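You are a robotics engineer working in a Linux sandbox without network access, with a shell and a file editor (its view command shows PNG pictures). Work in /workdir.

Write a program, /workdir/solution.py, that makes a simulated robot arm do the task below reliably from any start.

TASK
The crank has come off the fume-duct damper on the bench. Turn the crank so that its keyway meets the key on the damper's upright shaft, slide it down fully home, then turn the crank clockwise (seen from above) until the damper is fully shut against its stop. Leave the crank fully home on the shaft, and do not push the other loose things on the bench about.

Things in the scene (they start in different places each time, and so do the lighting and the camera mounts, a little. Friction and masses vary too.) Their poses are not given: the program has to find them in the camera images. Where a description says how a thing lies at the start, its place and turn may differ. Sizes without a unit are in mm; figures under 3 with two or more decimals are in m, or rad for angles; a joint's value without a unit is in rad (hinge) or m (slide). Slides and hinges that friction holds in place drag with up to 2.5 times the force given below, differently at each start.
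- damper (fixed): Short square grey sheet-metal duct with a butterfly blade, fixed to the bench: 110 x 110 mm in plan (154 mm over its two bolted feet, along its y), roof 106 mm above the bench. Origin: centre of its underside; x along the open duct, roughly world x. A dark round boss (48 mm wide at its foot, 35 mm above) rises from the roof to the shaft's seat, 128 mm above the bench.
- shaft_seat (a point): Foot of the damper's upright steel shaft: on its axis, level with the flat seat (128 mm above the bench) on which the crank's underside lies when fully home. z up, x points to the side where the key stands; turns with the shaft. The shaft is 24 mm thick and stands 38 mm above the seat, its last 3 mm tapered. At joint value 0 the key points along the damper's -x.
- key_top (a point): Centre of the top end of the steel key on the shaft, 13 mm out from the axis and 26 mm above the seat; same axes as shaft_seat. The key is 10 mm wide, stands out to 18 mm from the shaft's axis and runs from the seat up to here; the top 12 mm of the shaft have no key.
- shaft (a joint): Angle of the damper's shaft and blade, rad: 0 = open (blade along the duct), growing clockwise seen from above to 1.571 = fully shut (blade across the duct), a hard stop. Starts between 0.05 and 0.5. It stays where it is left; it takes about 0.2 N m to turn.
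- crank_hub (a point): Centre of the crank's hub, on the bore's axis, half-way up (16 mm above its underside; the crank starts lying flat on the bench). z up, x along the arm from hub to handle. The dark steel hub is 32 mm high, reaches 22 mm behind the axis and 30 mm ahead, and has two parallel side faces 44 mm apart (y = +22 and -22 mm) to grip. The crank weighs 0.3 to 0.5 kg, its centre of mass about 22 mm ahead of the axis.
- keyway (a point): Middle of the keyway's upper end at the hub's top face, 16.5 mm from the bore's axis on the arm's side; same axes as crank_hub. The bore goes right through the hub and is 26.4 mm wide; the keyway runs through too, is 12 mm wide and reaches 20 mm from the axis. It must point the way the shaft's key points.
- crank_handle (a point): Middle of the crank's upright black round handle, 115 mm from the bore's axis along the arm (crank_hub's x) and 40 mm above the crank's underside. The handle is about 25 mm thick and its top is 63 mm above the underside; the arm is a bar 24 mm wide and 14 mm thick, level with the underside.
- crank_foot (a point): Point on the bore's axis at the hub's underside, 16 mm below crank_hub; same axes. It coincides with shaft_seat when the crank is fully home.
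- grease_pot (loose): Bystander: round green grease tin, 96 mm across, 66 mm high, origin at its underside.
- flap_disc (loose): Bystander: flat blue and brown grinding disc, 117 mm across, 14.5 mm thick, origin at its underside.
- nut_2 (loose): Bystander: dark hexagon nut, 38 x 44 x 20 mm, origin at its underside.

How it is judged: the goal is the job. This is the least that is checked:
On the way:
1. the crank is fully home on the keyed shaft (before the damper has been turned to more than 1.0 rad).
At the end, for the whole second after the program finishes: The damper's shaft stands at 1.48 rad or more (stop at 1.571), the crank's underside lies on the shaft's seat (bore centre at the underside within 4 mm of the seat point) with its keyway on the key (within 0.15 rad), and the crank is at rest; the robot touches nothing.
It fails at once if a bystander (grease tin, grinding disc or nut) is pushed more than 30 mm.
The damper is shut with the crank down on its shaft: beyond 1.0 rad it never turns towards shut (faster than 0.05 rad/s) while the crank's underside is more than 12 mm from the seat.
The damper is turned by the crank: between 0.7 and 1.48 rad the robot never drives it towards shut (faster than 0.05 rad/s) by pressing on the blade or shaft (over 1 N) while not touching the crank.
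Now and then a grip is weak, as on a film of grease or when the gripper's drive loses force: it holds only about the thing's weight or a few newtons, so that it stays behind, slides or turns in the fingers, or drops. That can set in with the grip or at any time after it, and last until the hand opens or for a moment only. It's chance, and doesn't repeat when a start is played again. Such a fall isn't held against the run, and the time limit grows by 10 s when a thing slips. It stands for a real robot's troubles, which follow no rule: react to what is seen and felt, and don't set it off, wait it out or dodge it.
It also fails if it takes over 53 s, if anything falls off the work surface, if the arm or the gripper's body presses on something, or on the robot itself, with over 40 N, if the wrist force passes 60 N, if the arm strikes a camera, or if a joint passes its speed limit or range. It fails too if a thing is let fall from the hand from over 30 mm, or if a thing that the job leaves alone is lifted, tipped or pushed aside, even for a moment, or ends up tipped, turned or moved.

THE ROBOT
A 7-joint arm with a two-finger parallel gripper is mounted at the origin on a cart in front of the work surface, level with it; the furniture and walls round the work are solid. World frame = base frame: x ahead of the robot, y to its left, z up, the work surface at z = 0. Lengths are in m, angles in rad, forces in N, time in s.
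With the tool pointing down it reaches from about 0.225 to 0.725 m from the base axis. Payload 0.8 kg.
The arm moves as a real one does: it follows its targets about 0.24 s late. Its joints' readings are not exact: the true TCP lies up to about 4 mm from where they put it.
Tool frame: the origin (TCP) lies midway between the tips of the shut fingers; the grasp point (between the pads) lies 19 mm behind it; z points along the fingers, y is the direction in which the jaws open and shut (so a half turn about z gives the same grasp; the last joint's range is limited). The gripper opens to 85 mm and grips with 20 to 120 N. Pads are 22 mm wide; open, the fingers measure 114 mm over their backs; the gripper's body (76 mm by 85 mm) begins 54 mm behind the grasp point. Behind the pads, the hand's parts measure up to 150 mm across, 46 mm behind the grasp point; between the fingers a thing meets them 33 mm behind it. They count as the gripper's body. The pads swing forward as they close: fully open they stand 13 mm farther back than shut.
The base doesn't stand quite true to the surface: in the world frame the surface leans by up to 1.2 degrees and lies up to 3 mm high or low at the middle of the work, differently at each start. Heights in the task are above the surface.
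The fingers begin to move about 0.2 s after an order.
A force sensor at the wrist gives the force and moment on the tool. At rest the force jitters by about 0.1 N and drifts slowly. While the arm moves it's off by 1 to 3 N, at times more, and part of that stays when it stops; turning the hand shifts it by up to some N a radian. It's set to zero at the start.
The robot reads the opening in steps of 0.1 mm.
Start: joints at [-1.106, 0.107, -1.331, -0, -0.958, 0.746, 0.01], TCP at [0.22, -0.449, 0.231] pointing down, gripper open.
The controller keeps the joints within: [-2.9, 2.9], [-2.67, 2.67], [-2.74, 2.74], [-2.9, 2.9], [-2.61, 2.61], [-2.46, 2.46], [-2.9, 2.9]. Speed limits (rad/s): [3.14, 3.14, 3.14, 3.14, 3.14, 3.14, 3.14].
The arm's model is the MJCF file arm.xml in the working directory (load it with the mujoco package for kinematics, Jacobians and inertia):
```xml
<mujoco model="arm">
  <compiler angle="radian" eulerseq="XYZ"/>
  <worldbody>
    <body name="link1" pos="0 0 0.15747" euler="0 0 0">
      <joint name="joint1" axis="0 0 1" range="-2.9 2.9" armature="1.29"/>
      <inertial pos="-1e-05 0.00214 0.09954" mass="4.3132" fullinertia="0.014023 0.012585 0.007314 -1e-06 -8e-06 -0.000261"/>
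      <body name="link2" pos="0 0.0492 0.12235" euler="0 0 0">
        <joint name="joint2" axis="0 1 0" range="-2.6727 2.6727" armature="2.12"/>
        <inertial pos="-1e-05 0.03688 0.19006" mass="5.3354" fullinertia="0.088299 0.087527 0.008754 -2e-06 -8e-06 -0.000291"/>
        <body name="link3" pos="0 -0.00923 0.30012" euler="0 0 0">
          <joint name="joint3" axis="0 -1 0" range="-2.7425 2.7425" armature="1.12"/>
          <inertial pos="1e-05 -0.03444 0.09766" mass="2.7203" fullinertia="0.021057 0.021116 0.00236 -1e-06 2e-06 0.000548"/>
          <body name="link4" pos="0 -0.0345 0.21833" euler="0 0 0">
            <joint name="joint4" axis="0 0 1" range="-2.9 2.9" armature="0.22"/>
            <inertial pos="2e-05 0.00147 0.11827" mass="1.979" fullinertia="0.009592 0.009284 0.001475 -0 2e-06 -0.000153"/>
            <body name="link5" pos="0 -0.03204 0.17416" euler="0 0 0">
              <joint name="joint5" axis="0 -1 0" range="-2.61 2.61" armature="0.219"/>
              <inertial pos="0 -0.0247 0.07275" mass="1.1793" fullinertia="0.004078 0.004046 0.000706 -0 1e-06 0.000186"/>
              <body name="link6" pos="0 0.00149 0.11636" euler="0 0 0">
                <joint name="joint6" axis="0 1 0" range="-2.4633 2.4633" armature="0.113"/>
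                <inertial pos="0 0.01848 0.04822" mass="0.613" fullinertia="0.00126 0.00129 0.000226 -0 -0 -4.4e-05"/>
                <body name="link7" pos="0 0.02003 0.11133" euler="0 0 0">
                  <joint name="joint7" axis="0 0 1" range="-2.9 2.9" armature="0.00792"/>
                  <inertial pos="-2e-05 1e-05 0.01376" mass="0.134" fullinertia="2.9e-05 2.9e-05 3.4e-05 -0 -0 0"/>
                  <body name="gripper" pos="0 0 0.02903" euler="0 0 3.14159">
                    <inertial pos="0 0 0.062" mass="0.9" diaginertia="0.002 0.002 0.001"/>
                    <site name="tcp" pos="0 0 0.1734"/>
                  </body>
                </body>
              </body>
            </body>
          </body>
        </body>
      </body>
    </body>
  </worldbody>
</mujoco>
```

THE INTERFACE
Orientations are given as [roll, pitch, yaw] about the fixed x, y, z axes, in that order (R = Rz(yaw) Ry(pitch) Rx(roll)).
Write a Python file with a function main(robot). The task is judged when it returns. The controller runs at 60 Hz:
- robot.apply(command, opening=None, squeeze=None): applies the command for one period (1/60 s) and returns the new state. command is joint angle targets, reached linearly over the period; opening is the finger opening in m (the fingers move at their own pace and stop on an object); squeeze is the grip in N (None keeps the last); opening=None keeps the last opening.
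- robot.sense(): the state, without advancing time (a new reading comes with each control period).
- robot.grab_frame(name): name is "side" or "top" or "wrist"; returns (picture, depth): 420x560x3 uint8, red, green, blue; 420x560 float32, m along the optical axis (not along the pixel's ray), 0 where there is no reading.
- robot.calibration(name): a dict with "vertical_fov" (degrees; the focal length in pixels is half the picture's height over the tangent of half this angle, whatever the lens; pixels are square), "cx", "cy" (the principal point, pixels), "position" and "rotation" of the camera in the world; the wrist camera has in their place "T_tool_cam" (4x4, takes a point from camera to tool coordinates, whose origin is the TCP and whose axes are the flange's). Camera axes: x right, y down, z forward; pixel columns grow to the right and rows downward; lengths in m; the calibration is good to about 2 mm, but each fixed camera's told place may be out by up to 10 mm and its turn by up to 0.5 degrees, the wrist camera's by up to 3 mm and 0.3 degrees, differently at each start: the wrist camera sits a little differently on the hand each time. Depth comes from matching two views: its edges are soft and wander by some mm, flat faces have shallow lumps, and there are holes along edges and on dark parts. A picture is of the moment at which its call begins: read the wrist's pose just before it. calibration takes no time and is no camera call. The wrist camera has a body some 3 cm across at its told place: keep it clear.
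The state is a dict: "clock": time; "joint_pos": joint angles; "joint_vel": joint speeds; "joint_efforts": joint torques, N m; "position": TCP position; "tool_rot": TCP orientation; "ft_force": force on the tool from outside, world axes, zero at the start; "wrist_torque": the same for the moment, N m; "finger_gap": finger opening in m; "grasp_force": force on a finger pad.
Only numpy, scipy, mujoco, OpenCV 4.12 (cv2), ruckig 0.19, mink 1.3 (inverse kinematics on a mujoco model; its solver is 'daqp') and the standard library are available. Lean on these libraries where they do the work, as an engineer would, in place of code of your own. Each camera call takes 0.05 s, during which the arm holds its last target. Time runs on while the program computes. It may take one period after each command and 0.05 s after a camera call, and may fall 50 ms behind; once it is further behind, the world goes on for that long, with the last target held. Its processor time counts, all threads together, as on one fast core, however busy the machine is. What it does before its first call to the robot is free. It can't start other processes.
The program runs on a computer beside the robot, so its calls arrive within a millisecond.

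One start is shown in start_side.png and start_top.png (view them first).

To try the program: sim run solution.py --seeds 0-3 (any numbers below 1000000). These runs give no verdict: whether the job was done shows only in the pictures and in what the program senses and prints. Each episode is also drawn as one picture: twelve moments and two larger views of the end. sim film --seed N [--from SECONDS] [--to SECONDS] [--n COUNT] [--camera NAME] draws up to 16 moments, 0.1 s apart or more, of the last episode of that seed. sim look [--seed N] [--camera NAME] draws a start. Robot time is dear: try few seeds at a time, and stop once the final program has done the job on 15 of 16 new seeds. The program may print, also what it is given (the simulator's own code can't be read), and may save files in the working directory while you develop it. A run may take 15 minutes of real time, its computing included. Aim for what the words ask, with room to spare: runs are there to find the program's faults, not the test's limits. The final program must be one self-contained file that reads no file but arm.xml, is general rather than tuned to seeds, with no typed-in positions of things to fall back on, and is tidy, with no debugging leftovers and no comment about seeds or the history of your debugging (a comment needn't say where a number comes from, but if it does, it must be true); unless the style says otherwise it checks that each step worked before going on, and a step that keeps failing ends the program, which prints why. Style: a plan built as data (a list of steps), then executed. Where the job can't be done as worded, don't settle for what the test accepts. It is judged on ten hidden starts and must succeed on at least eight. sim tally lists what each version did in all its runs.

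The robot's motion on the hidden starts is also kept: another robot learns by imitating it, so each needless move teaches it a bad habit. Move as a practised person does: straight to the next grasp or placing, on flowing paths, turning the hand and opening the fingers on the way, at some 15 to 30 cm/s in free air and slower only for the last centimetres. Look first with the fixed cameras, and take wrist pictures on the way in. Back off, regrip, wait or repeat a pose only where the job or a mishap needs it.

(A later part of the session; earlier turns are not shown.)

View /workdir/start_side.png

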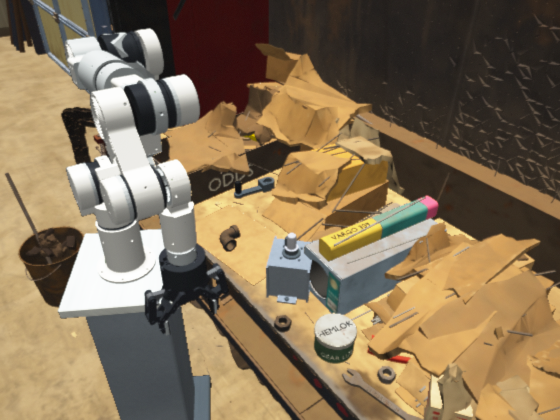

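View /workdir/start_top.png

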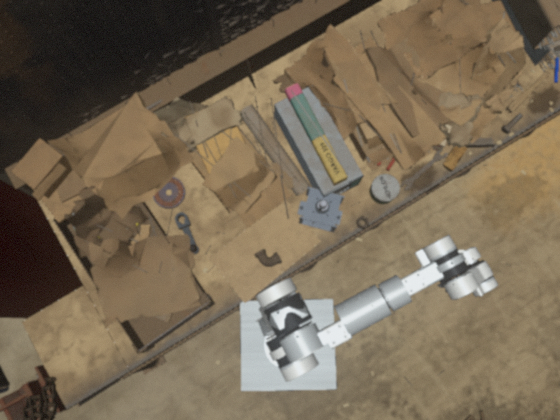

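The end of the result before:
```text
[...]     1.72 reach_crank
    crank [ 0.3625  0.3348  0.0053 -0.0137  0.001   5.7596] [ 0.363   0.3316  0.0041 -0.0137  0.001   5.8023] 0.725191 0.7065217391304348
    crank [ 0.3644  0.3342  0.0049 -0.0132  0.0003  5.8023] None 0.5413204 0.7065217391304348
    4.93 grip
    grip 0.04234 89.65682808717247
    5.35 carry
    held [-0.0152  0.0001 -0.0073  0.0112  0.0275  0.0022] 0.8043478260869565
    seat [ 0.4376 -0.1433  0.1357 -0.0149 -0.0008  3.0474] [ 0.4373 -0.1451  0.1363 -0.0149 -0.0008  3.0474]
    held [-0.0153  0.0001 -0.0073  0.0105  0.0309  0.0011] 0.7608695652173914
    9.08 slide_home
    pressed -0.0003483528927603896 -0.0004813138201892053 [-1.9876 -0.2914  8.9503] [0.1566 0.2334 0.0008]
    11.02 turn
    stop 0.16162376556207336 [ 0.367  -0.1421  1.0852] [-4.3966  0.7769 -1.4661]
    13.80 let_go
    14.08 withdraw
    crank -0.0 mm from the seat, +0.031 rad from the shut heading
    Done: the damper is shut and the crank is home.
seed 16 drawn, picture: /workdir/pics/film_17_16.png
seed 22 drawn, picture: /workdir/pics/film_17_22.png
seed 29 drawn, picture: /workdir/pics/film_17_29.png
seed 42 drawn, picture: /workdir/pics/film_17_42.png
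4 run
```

```bash
cd /workdir; python show.py 6133; cp pics/a.png pics/b.png;  python show.py 6360; cp pics/a.png pics/c.png; python show.py 8766
```

View /workdir/pics/a.png

View /workdir/pics/b.png

View /workdir/pics/c.png

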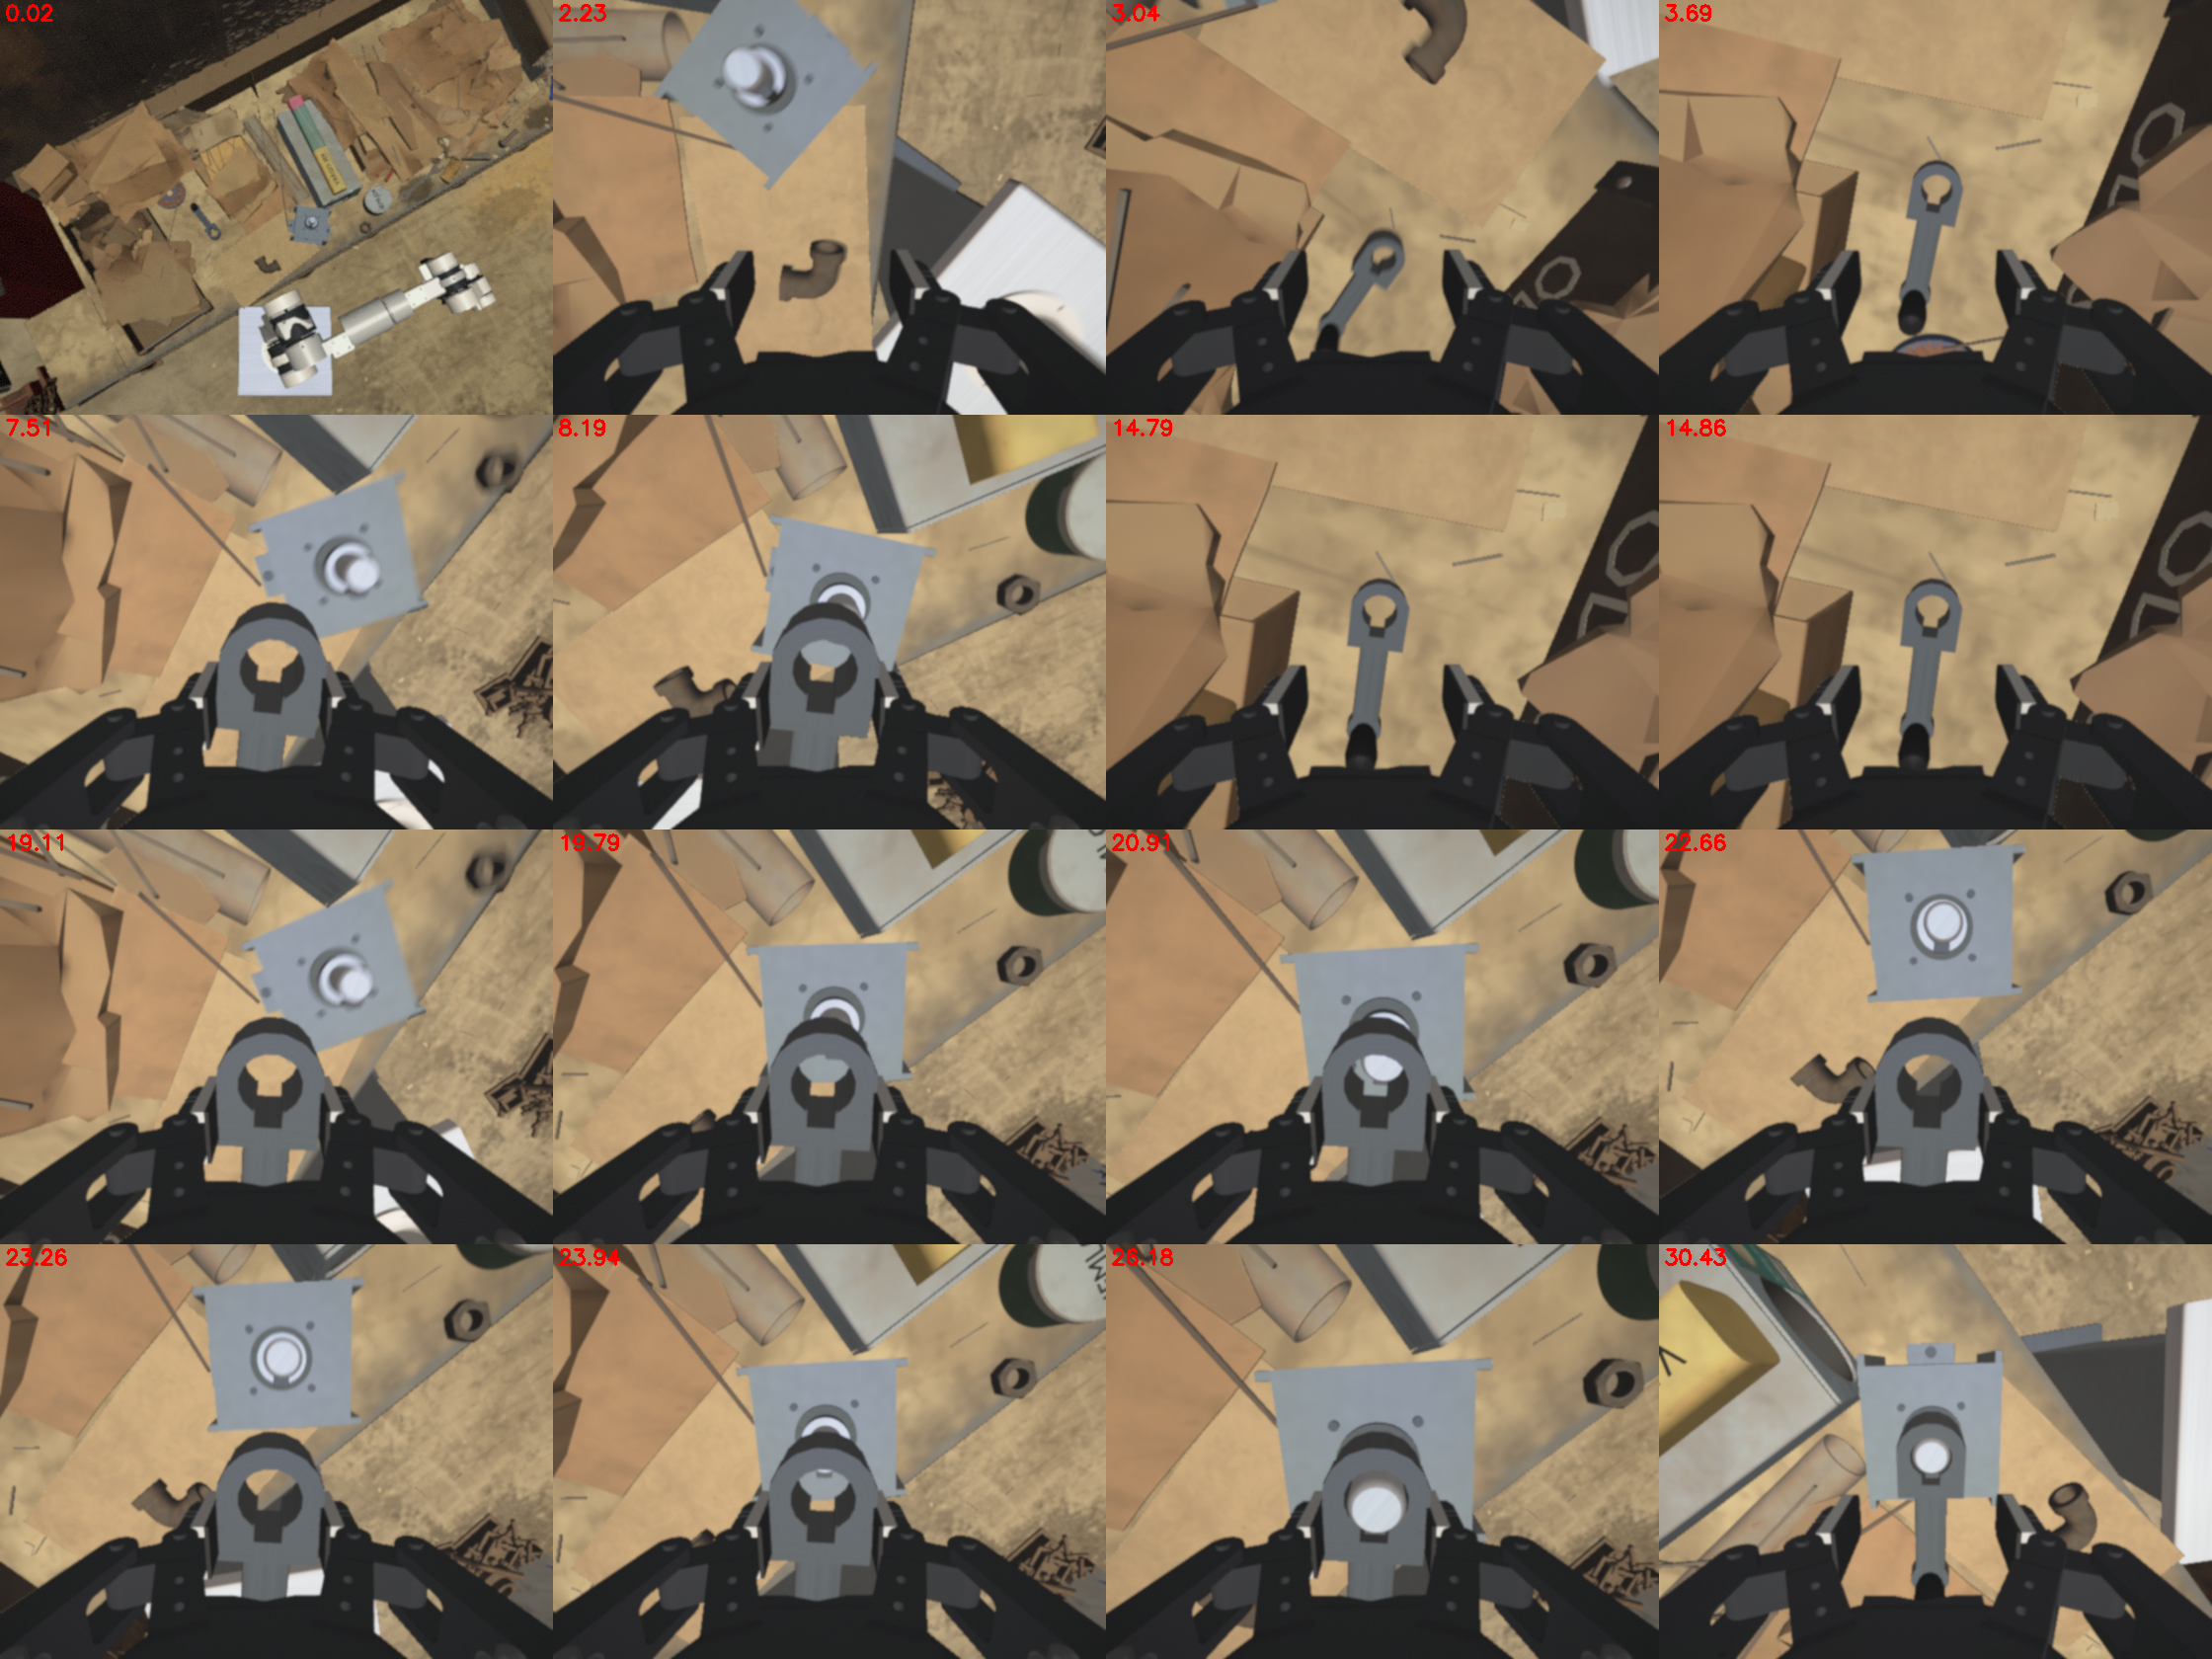

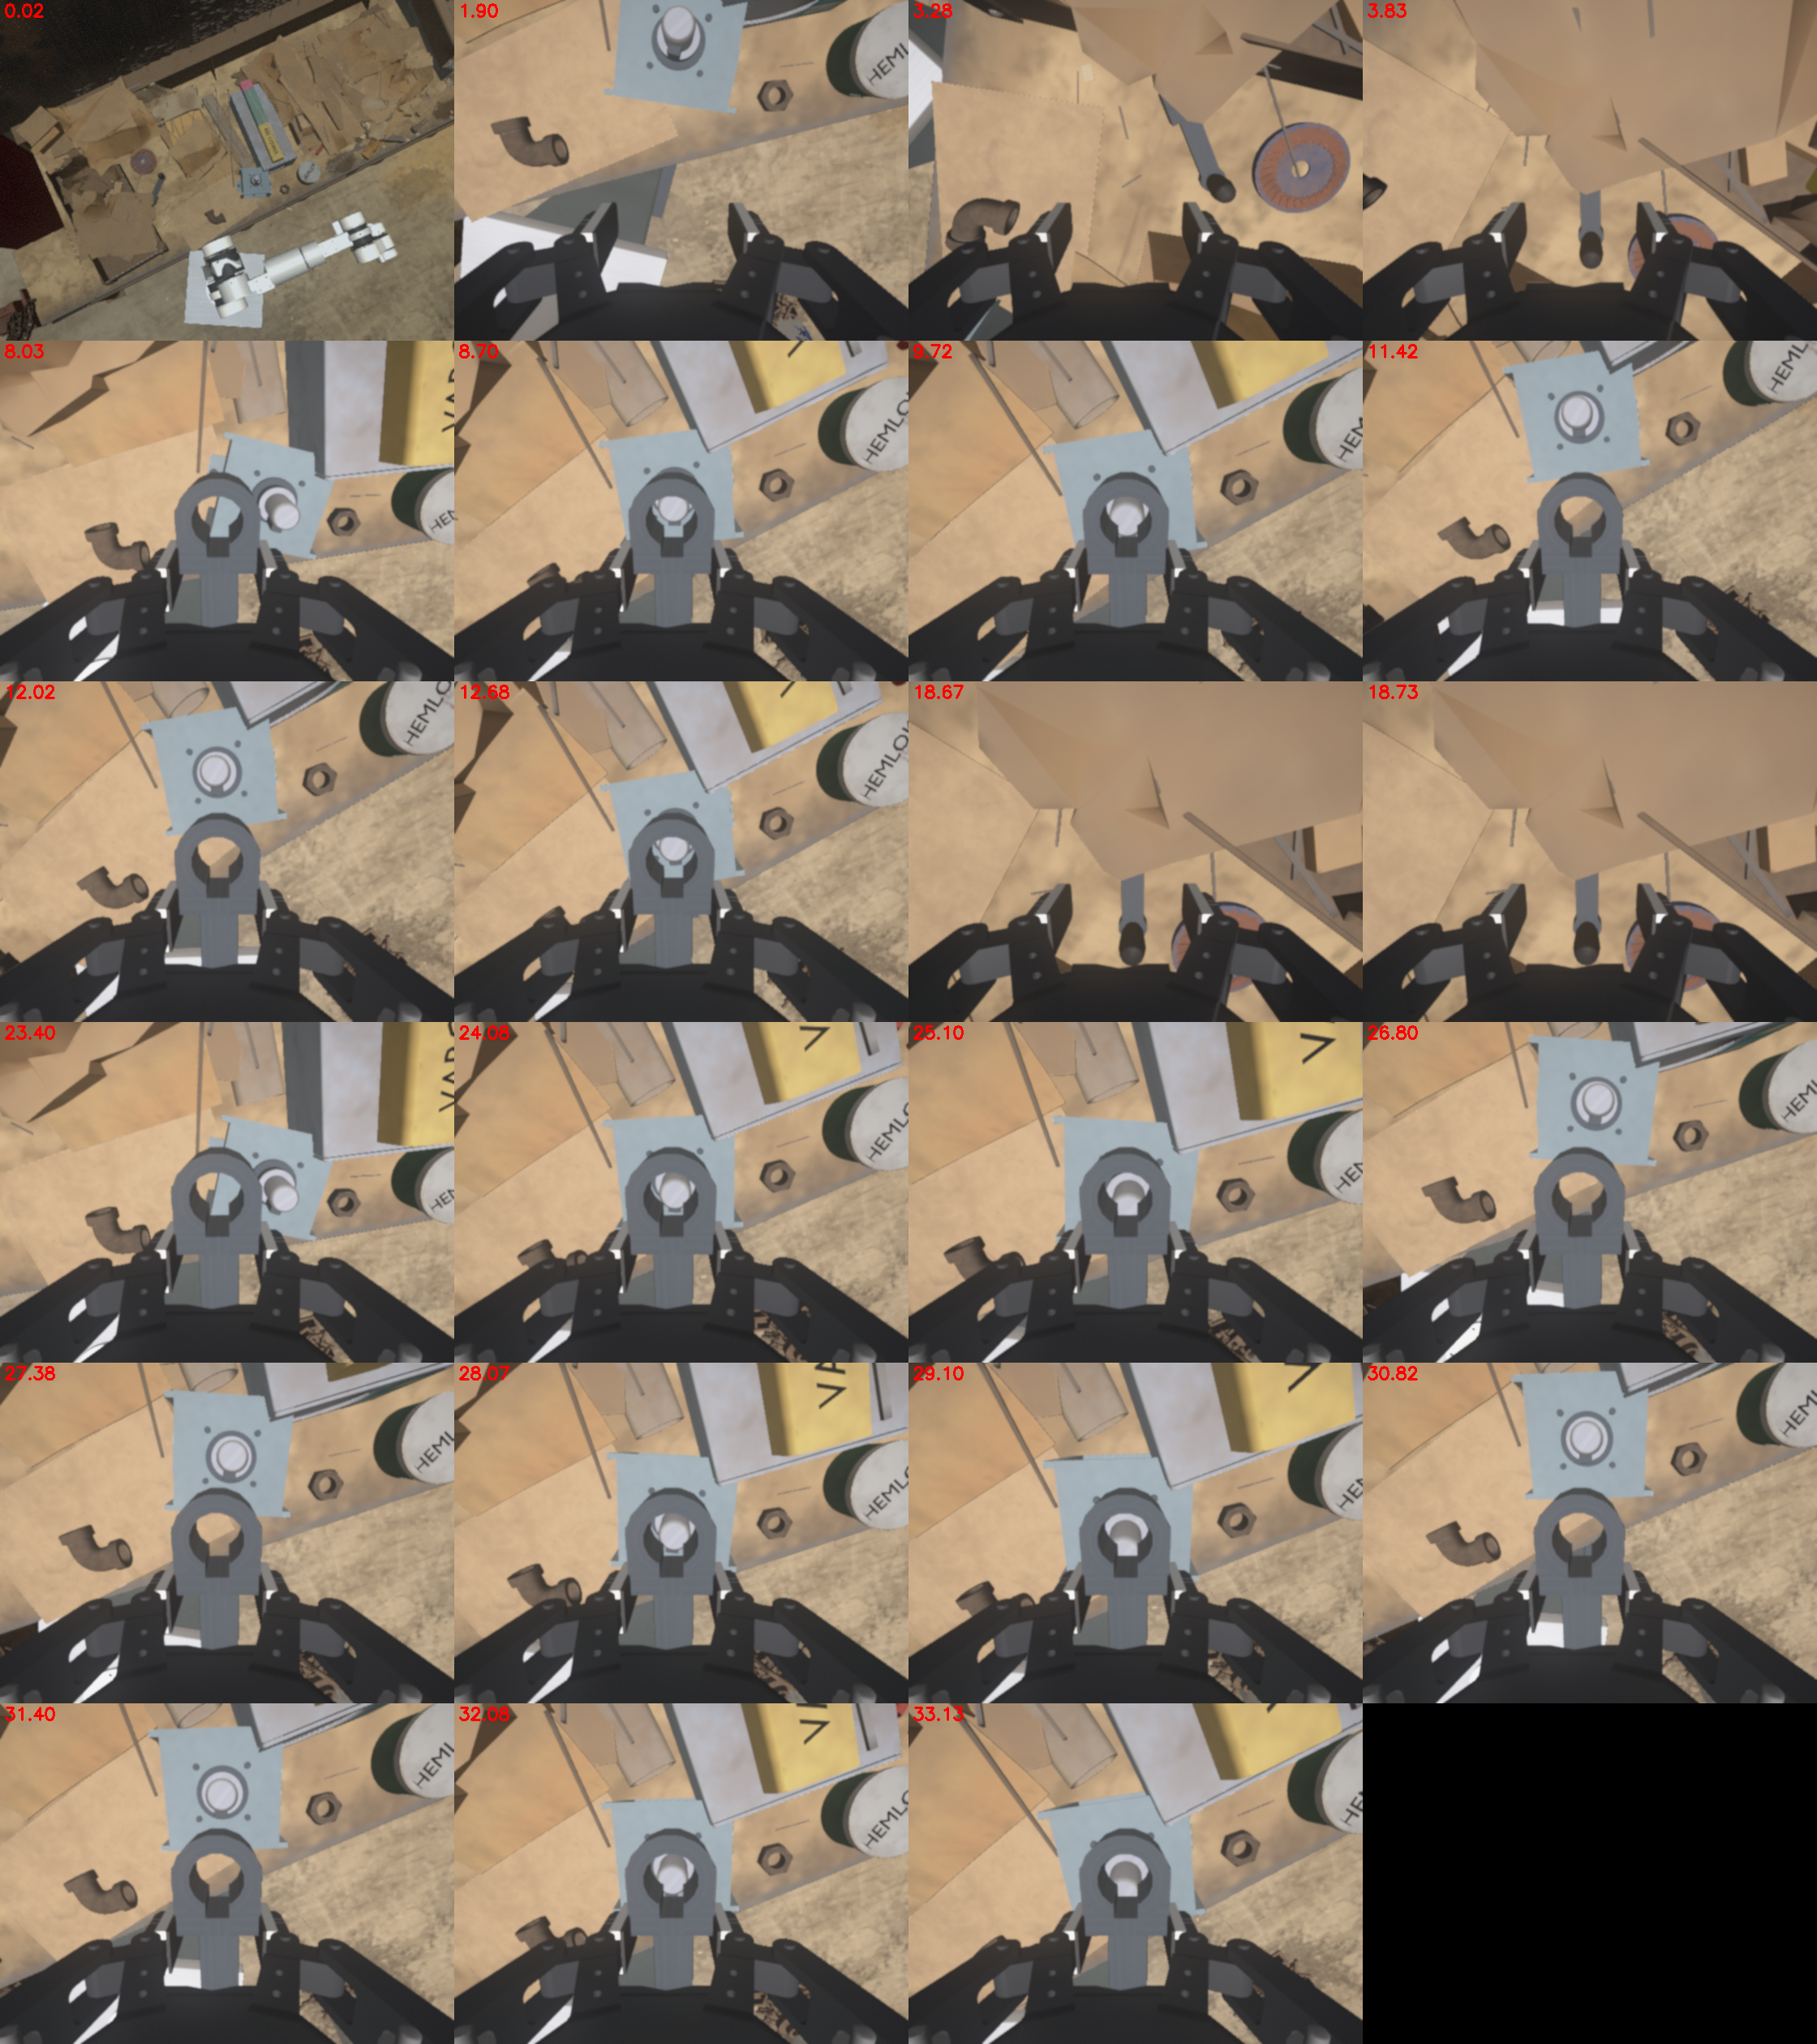

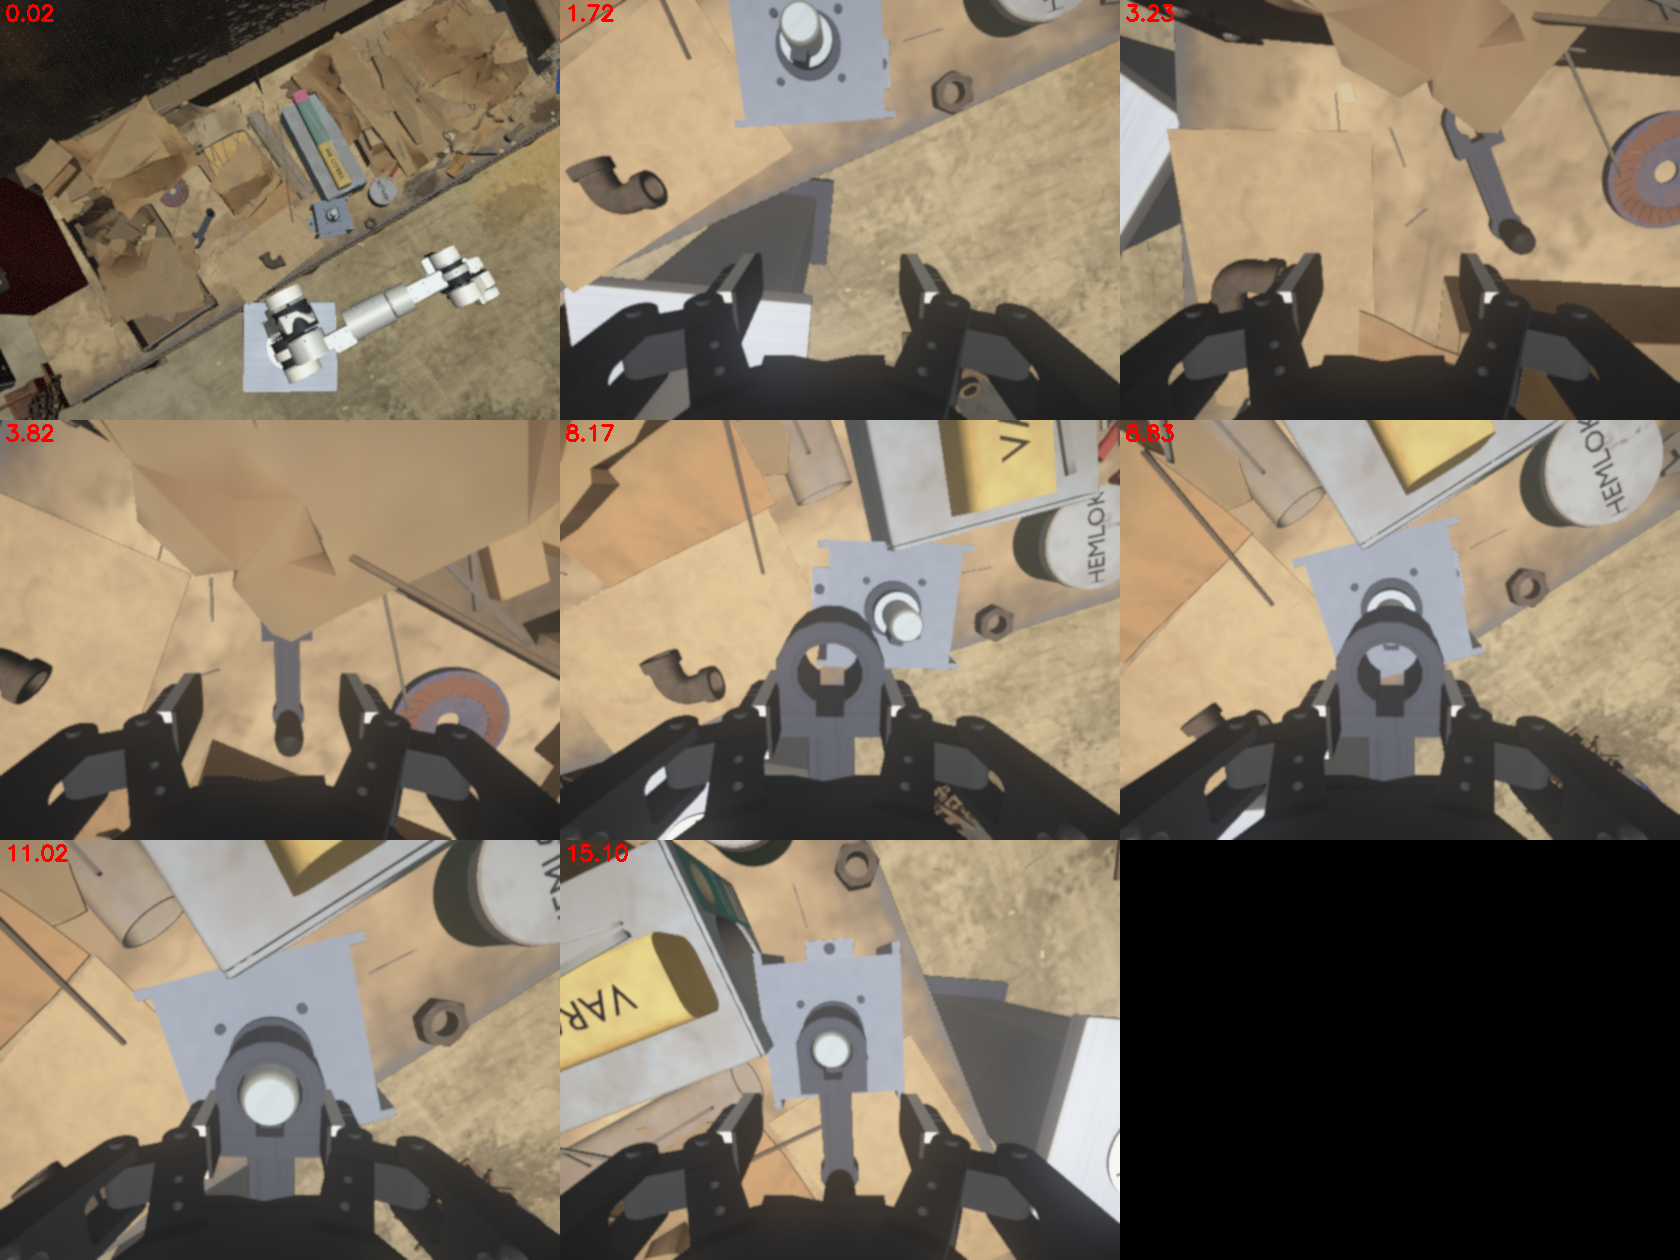

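```bash
cd /workdir; python - <<'E'
s=open('part1.py').read()
a=s.index('def fit_hub'); b=s.index('def fit_shaft')
s=s[:a]+'''def fit_hub(picture, guess, free_tilt=False):
    """The crank's exact pose from its hub's top face, and the share of the outline that fits."""
    x, y = grid(0.03, 0.03, 0.0015)
    keyway = (x > 0) & (x < 0.023) & (abs(y) < 0.009)
    face = (hub_distance(x, y) < -0.002) & (np.hypot(x, y) > BORE + 0.002) & ~keyway
    top = offset(guess, z=HUB_TOP)
    for spans in ((0.005, 0.003), (0.0015,)):
        seen = picture.surface(top, at_height(x, y, 0))[face]
        seen = seen[abs(seen[:, 2]) < 0.015]
        if len(seen) < 0.3 * face.sum():
            return guess, 0.0
        if free_tilt:
            a, b, c = fit_plane(seen, (0.008, 0.003, 0.0015))
            top = pose_of(matrix(top) @ matrix([0, 0, c, b, -a, 0]), top[5])
        else:
            top = offset(top, z=np.median(seen[:, 2]))
        top, support = fit_outline(picture, top, HUB_OUTLINE, spans)
    return offset(top, z=-HUB_TOP), support


def refine_crank(picture, rough):
    """The crank's pose by its hub or, if that is hidden, by its arm and the top of its handle."""
    exact, support = fit_hub(picture, rough)
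    print('   refine', rough, exact, support)  #DEV
    if support > 0.65:
        return exact
    handle = offset(rough, x=HANDLE_X, z=HANDLE_TOP)
    seen = picture.surface(handle, at_height(*grid(0.03, 0.02, 0.001), 0)).reshape(-1, 3)
    seen = seen[abs(seen[:, 2]) < 0.007]
    if len(seen) < 150:
        return rough
    handle = offset(rough, x=HANDLE_X + np.median(seen[:, 0]), y=np.median(seen[:, 1]), z=ARM_TOP)
    along_arm, support = fit_outline(picture, handle, ARM_EDGES, (0.005, 0.002))
    print('   by arm', handle, along_arm, support, len(seen))  #DEV
    return offset(along_arm if support > 0.4 else handle, x=-HANDLE_X, z=-ARM_TOP)


def fit_held_crank(picture, guess):
    """The pose of the crank in the fingers, trying places and turns round a guess, or None."""
    best, best_support = None, 0.65
    for shift, turn in ((0, 0), (0, 0.08), (0, -0.08), (0.007, 0), (-0.007, 0), (0.014, 0), (-0.014, 0)):
        start = offset(offset(guess, x=HUB_FRONT / 2 + shift, turn=turn), x=-HUB_FRONT / 2)
        crank, support = fit_hub(picture, start, free_tilt=True)
        print('   inhand', shift, turn, round(support, 2))  #DEV
        if support > best_support:
            best, best_support = crank, support
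        if support > 0.75:
            break
    return best


'''+s[b:]
s=s.replace('''SHAFT_END =''','''ARM_EDGES = np.vstack([line((-0.08, y), (-0.022, y), (0, 1), 15) for y in (-0.012, 0.012)])  # from the handle
SHAFT_END =''')
s=s.replace('''    exact = fit_hub(picture, rough)
    return rough if exact is None else exact
''','''    exact, support = fit_hub(picture, rough)
    print('   onshaft', rough, exact, support)  #DEV
    return exact if support > 0.5 else rough
''')
s=s.replace("if score > 0.4 else None","if score > 0.33 else None")
s=s.replace('''        move = least_squares(lambda m: np.r_[J @ m - found, 1e-3 * m[2]] * 1e3, np.zeros(3),
                             loss="cauchy", f_scale=0.4, x_scale=(1e-3, 1e-3, 0.05), max_nfev=12).x
''','''        # In mm and rad; the extra rows keep still whatever the outline leaves free.
        A, b = np.vstack([J * (1, 1, 1e3), np.diag((0.1, 0.1, 2.0))]), np.r_[found * 1e3, 0, 0, 0]
        move = least_squares(lambda m: A @ m - b, np.zeros(3), lambda m: A.copy(), loss="cauchy",
                             f_scale=0.4, x_scale=(1, 1, 0.05), max_nfev=15).x * (1e-3, 1e-3, 1)
''')
s=s.replace('''        near = abs(A @ plane - points[:, 2]) < tolerance
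        plane =''','''        near = abs(A @ plane - points[:, 2]) < tolerance
        if near.sum() < 3:
            break
        plane =''')
open('part1.py','w').write(s)
E
cat > t3.py <<'E'
from t2 import *
def hands(tag):
    d=pickle.load(open('data/run_%s.pkl'%tag,'rb')); out=[]
    for n,st,f,c in d['pics']:
        T=np.eye(4);T[:3,:3]=Rotation.from_euler('xyz',st['tool_rot']).as_matrix();T[:3,3]=st['position']; out.append(T@np.diag([-1.,1,-1,1]))
    return out
if __name__=='__main__':
  for tag,idx,g in [('6133',[2,3,10],[0.353,0.3321,5.9341]),('6360',[2,3],[.36,.33,5.76]),('8766',[2,3],[.405,.25,.698]),('0400',[2,3],[.524,.3,2.618])]:
    P=pics(tag)
    for i in idx:
        b=fit_bench(P[i].cloud(5)); r=find_crank(P[i],on_plane(b,g[:2],0,g[2]),(.04,.04),.003,np.radians(np.arange(-15,16,5)),.008)
        print(tag,i,refine_crank(P[i],r))
  for tag,idx,ask in [('6133',[4,5,12,13,16],0),('6360',[4,5],0),('8766',[4,5],-.095),('8766',[4,8],-0.0),('9136',[4,5],0)]:
    P=pics(tag);H=hands(tag)
    for i in idx:
        g=offset(offset(np.r_[0,0,-.005,0,0,ask]),x=-.014)
        c=tm(fit_held_crank,P[i],pose_of(H[i]@matrix(g),0)); print(tag,i,None if c is None else pose_of(np.linalg.inv(H[i])@matrix(c),0))
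  for tag,idx in [('6133',[1,4,7,8]),('6360',[1,4]),('8766',[1,4,11,12]),('9136',[1,5]),('0400',[1,4])]:
    P=pics(tag)
    print(tag,'top',fit_bench(P[0].cloud(3)),[fit_bench(P[i].cloud(5)) for i in idx])
E
python t3.py
```

```text
   refine [0.3438 0.3418 0.0081 0.0085 0.0015 5.9341] [0.3438 0.3418 0.0081 0.0085 0.0015 5.9341] 0.0
   by arm [0.4523 0.3043 0.0216 0.0085 0.0015 5.9341] [0.4523 0.3044 0.0216 0.0085 0.0015 5.9499] 0.8 347
6133 2 [0.3436 0.3422 0.0081 0.0085 0.0015 5.9499]
   refine [0.3589 0.3395 0.0077 0.0079 0.0023 5.9341] [0.3589 0.3395 0.0077 0.0079 0.0023 5.9341] 0.0
   by arm [0.4516 0.3057 0.0212 0.0079 0.0023 5.9341] [0.4516 0.3058 0.0212 0.0079 0.0023 5.9504] 0.7666666666666667 338
6133 3 [0.3429 0.3435 0.0078 0.0079 0.0023 5.9504]
   refine [0.3627 0.3413 0.0079 0.0107 0.0048 5.9341] [0.3627 0.3413 0.0079 0.0107 0.0048 5.9341] 0.0
   by arm [0.4541 0.3079 0.0211 0.0107 0.0048 5.9341] [0.4538 0.307  0.0211 0.0107 0.0048 5.9278] 0.7 327
6133 10 [0.3459 0.3471 0.008  0.0107 0.0048 5.9278]
   refine [ 0.363   0.3352  0.0053 -0.0137  0.001   5.76  ] [ 0.3629  0.3315  0.0041 -0.0137  0.001   5.8029] 0.7608695652173914
6360 2 [ 0.3629  0.3315  0.0041 -0.0137  0.001   5.8029]
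   refine [ 0.363   0.3352  0.0049 -0.0132  0.0003  5.76  ] [ 0.363   0.3352  0.0049 -0.0132  0.0003  5.76  ] 0.0
   by arm [ 0.4627  0.2815  0.0195 -0.0132  0.0003  5.76  ] [ 0.4626  0.2814  0.0195 -0.0132  0.0003  5.8011] 0.8 321
6360 3 [ 0.3607  0.3345  0.0049 -0.0132  0.0003  5.8011]
   refine [ 0.4092  0.2496  0.001  -0.0316 -0.0027  0.698 ] [ 0.4096  0.253  -0.0004 -0.0316 -0.0027  0.6488] 0.6630434782608695
8766 2 [ 0.4096  0.253  -0.0004 -0.0316 -0.0027  0.6488]
   refine [ 0.4092  0.2496  0.0002 -0.0318 -0.0005  0.698 ] [ 0.4091  0.2521 -0.0013 -0.0318 -0.0005  0.6574] 0.7608695652173914
8766 3 [ 0.4091  0.2521 -0.0013 -0.0318 -0.0005  0.6574]
   refine [ 0.5259  0.3093 -0.0031 -0.012   0.0059  2.618 ] [ 0.5247  0.3074 -0.0035 -0.012   0.0059  2.5757] 0.6195652173913043
0400 2 [ 0.5259  0.3093 -0.0031 -0.012   0.0059  2.618 ]
   refine [ 0.5259  0.3093 -0.0042 -0.0114  0.0089  2.618 ] [ 0.5242  0.3081 -0.0049 -0.0114  0.0089  2.5635] 0.8695652173913043
0400 3 [ 0.5242  0.3081 -0.0049 -0.0114  0.0089  2.5635]
   inhand 0 0 0.39
   inhand 0 0.08 0.47
   inhand 0 -0.08 0.42
   inhand 0.007 0 0.0
   inhand -0.007 0 0.83
   [fit_held_crank 24ms] 6133 4 [-0.0256 -0.001  -0.0136 -0.0013  0.0067  0.0101]
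   inhand 0 0 0.4
   inhand 0 0.08 0.46
   inhand 0 -0.08 0.38
   inhand 0.007 0 0.0
   inhand -0.007 0 0.85
   [fit_held_crank 23ms] 6133 5 [-0.0255 -0.0009 -0.0137  0.0025  0.0031  0.0019]
   inhand 0 0 0.46
   inhand 0 0.08 0.57
   inhand 0 -0.08 0.45
   inhand 0.007 0 0.5
   inhand -0.007 0 0.5
   inhand 0.014 0 0.0
   inhand -0.014 0 0.87
   [fit_held_crank 35ms] 6133 12 [-0.0301 -0.001  -0.007   0.0029  0.0245  0.0057]
   inhand 0 0 0.48
   inhand 0 0.08 0.6
   inhand 0 -0.08 0.41
   inhand 0.007 0 0.49
   inhand -0.007 0 0.86
   [fit_held_crank 29ms] 6133 13 [-0.03   -0.0012 -0.007  -0.0008  0.027   0.0161]
   inhand 0 0 0.46
   inhand 0 0.08 0.58
   inhand 0 -0.08 0.61
   inhand 0.007 0 0.58
   inhand -0.007 0 0.48
   inhand 0.014 0 0.0
   inhand -0.014 0 0.9
   [fit_held_crank 34ms] 6133 16 [-0.0302 -0.001  -0.007   0.0037  0.026   0.0114]
   inhand 0 0 0.79
   [fit_held_crank 6ms] 6360 4 [-0.0152 -0.     -0.0073  0.0049  0.0279 -0.0014]
   inhand 0 0 0.76
   [fit_held_crank 5ms] 6360 5 [-0.0152  0.0001 -0.0073  0.0086  0.0278 -0.0014]
   inhand 0 0 0.9
   [fit_held_crank 6ms] 8766 4 [-0.0135  0.0023 -0.0061  0.0036  0.0204 -0.1127]
   inhand 0 0 0.9
   [fit_held_crank 5ms] 8766 5 [-0.0133  0.0023 -0.0061  0.0058  0.0211 -0.1128]
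   inhand 0 0 0.9
   [fit_held_crank 5ms] 8766 4 [-0.0134  0.0023 -0.0061  0.0035  0.0183 -0.1124]
   inhand 0 0 0.91
   [fit_held_crank 5ms] 8766 8 [-0.0133  0.0015 -0.0062  0.004   0.0185 -0.0506]
   inhand 0 0 0.9
   [fit_held_crank 6ms] 9136 4 [-0.0145  0.001  -0.0059 -0.0107  0.0254 -0.0037]
   inhand 0 0 0.89
   [fit_held_crank 5ms] 9136 5 [-0.0146  0.0011 -0.0058 -0.008   0.0254 -0.0038]
6133 top [ 0.0083  0.0096 -0.0019] [array([0.0077, 0.0217, 0.0042]), array([0.0071, 0.018 , 0.0028]), array([0.0102, 0.0189, 0.0024]), array([0.0097, 0.0189, 0.0024])]
6360 top [ 0.002  -0.0146  0.0095] [array([ 0.0006, -0.0006,  0.0105]), array([-0.003 , -0.0035,  0.0111])]
8766 top [ 0.0086 -0.0141 -0.007 ] [array([ 0.0049, -0.01  ,  0.0063]), array([ 0.0023, -0.0155,  0.0053]), array([ 0.0055, -0.0132,  0.0054]), array([ 0.0059, -0.013 ,  0.0051])]
9136 top [-0.0034  0.0066  0.016 ] [array([0.0046, 0.02  , 0.0071]), array([-0.0001,  0.0246,  0.008 ])]
0400 top [0.0095 0.0035 0.0041] [array([-0.0035, -0.0037,  0.0033]), array([-0.0056, -0.0041,  0.0029])]
```

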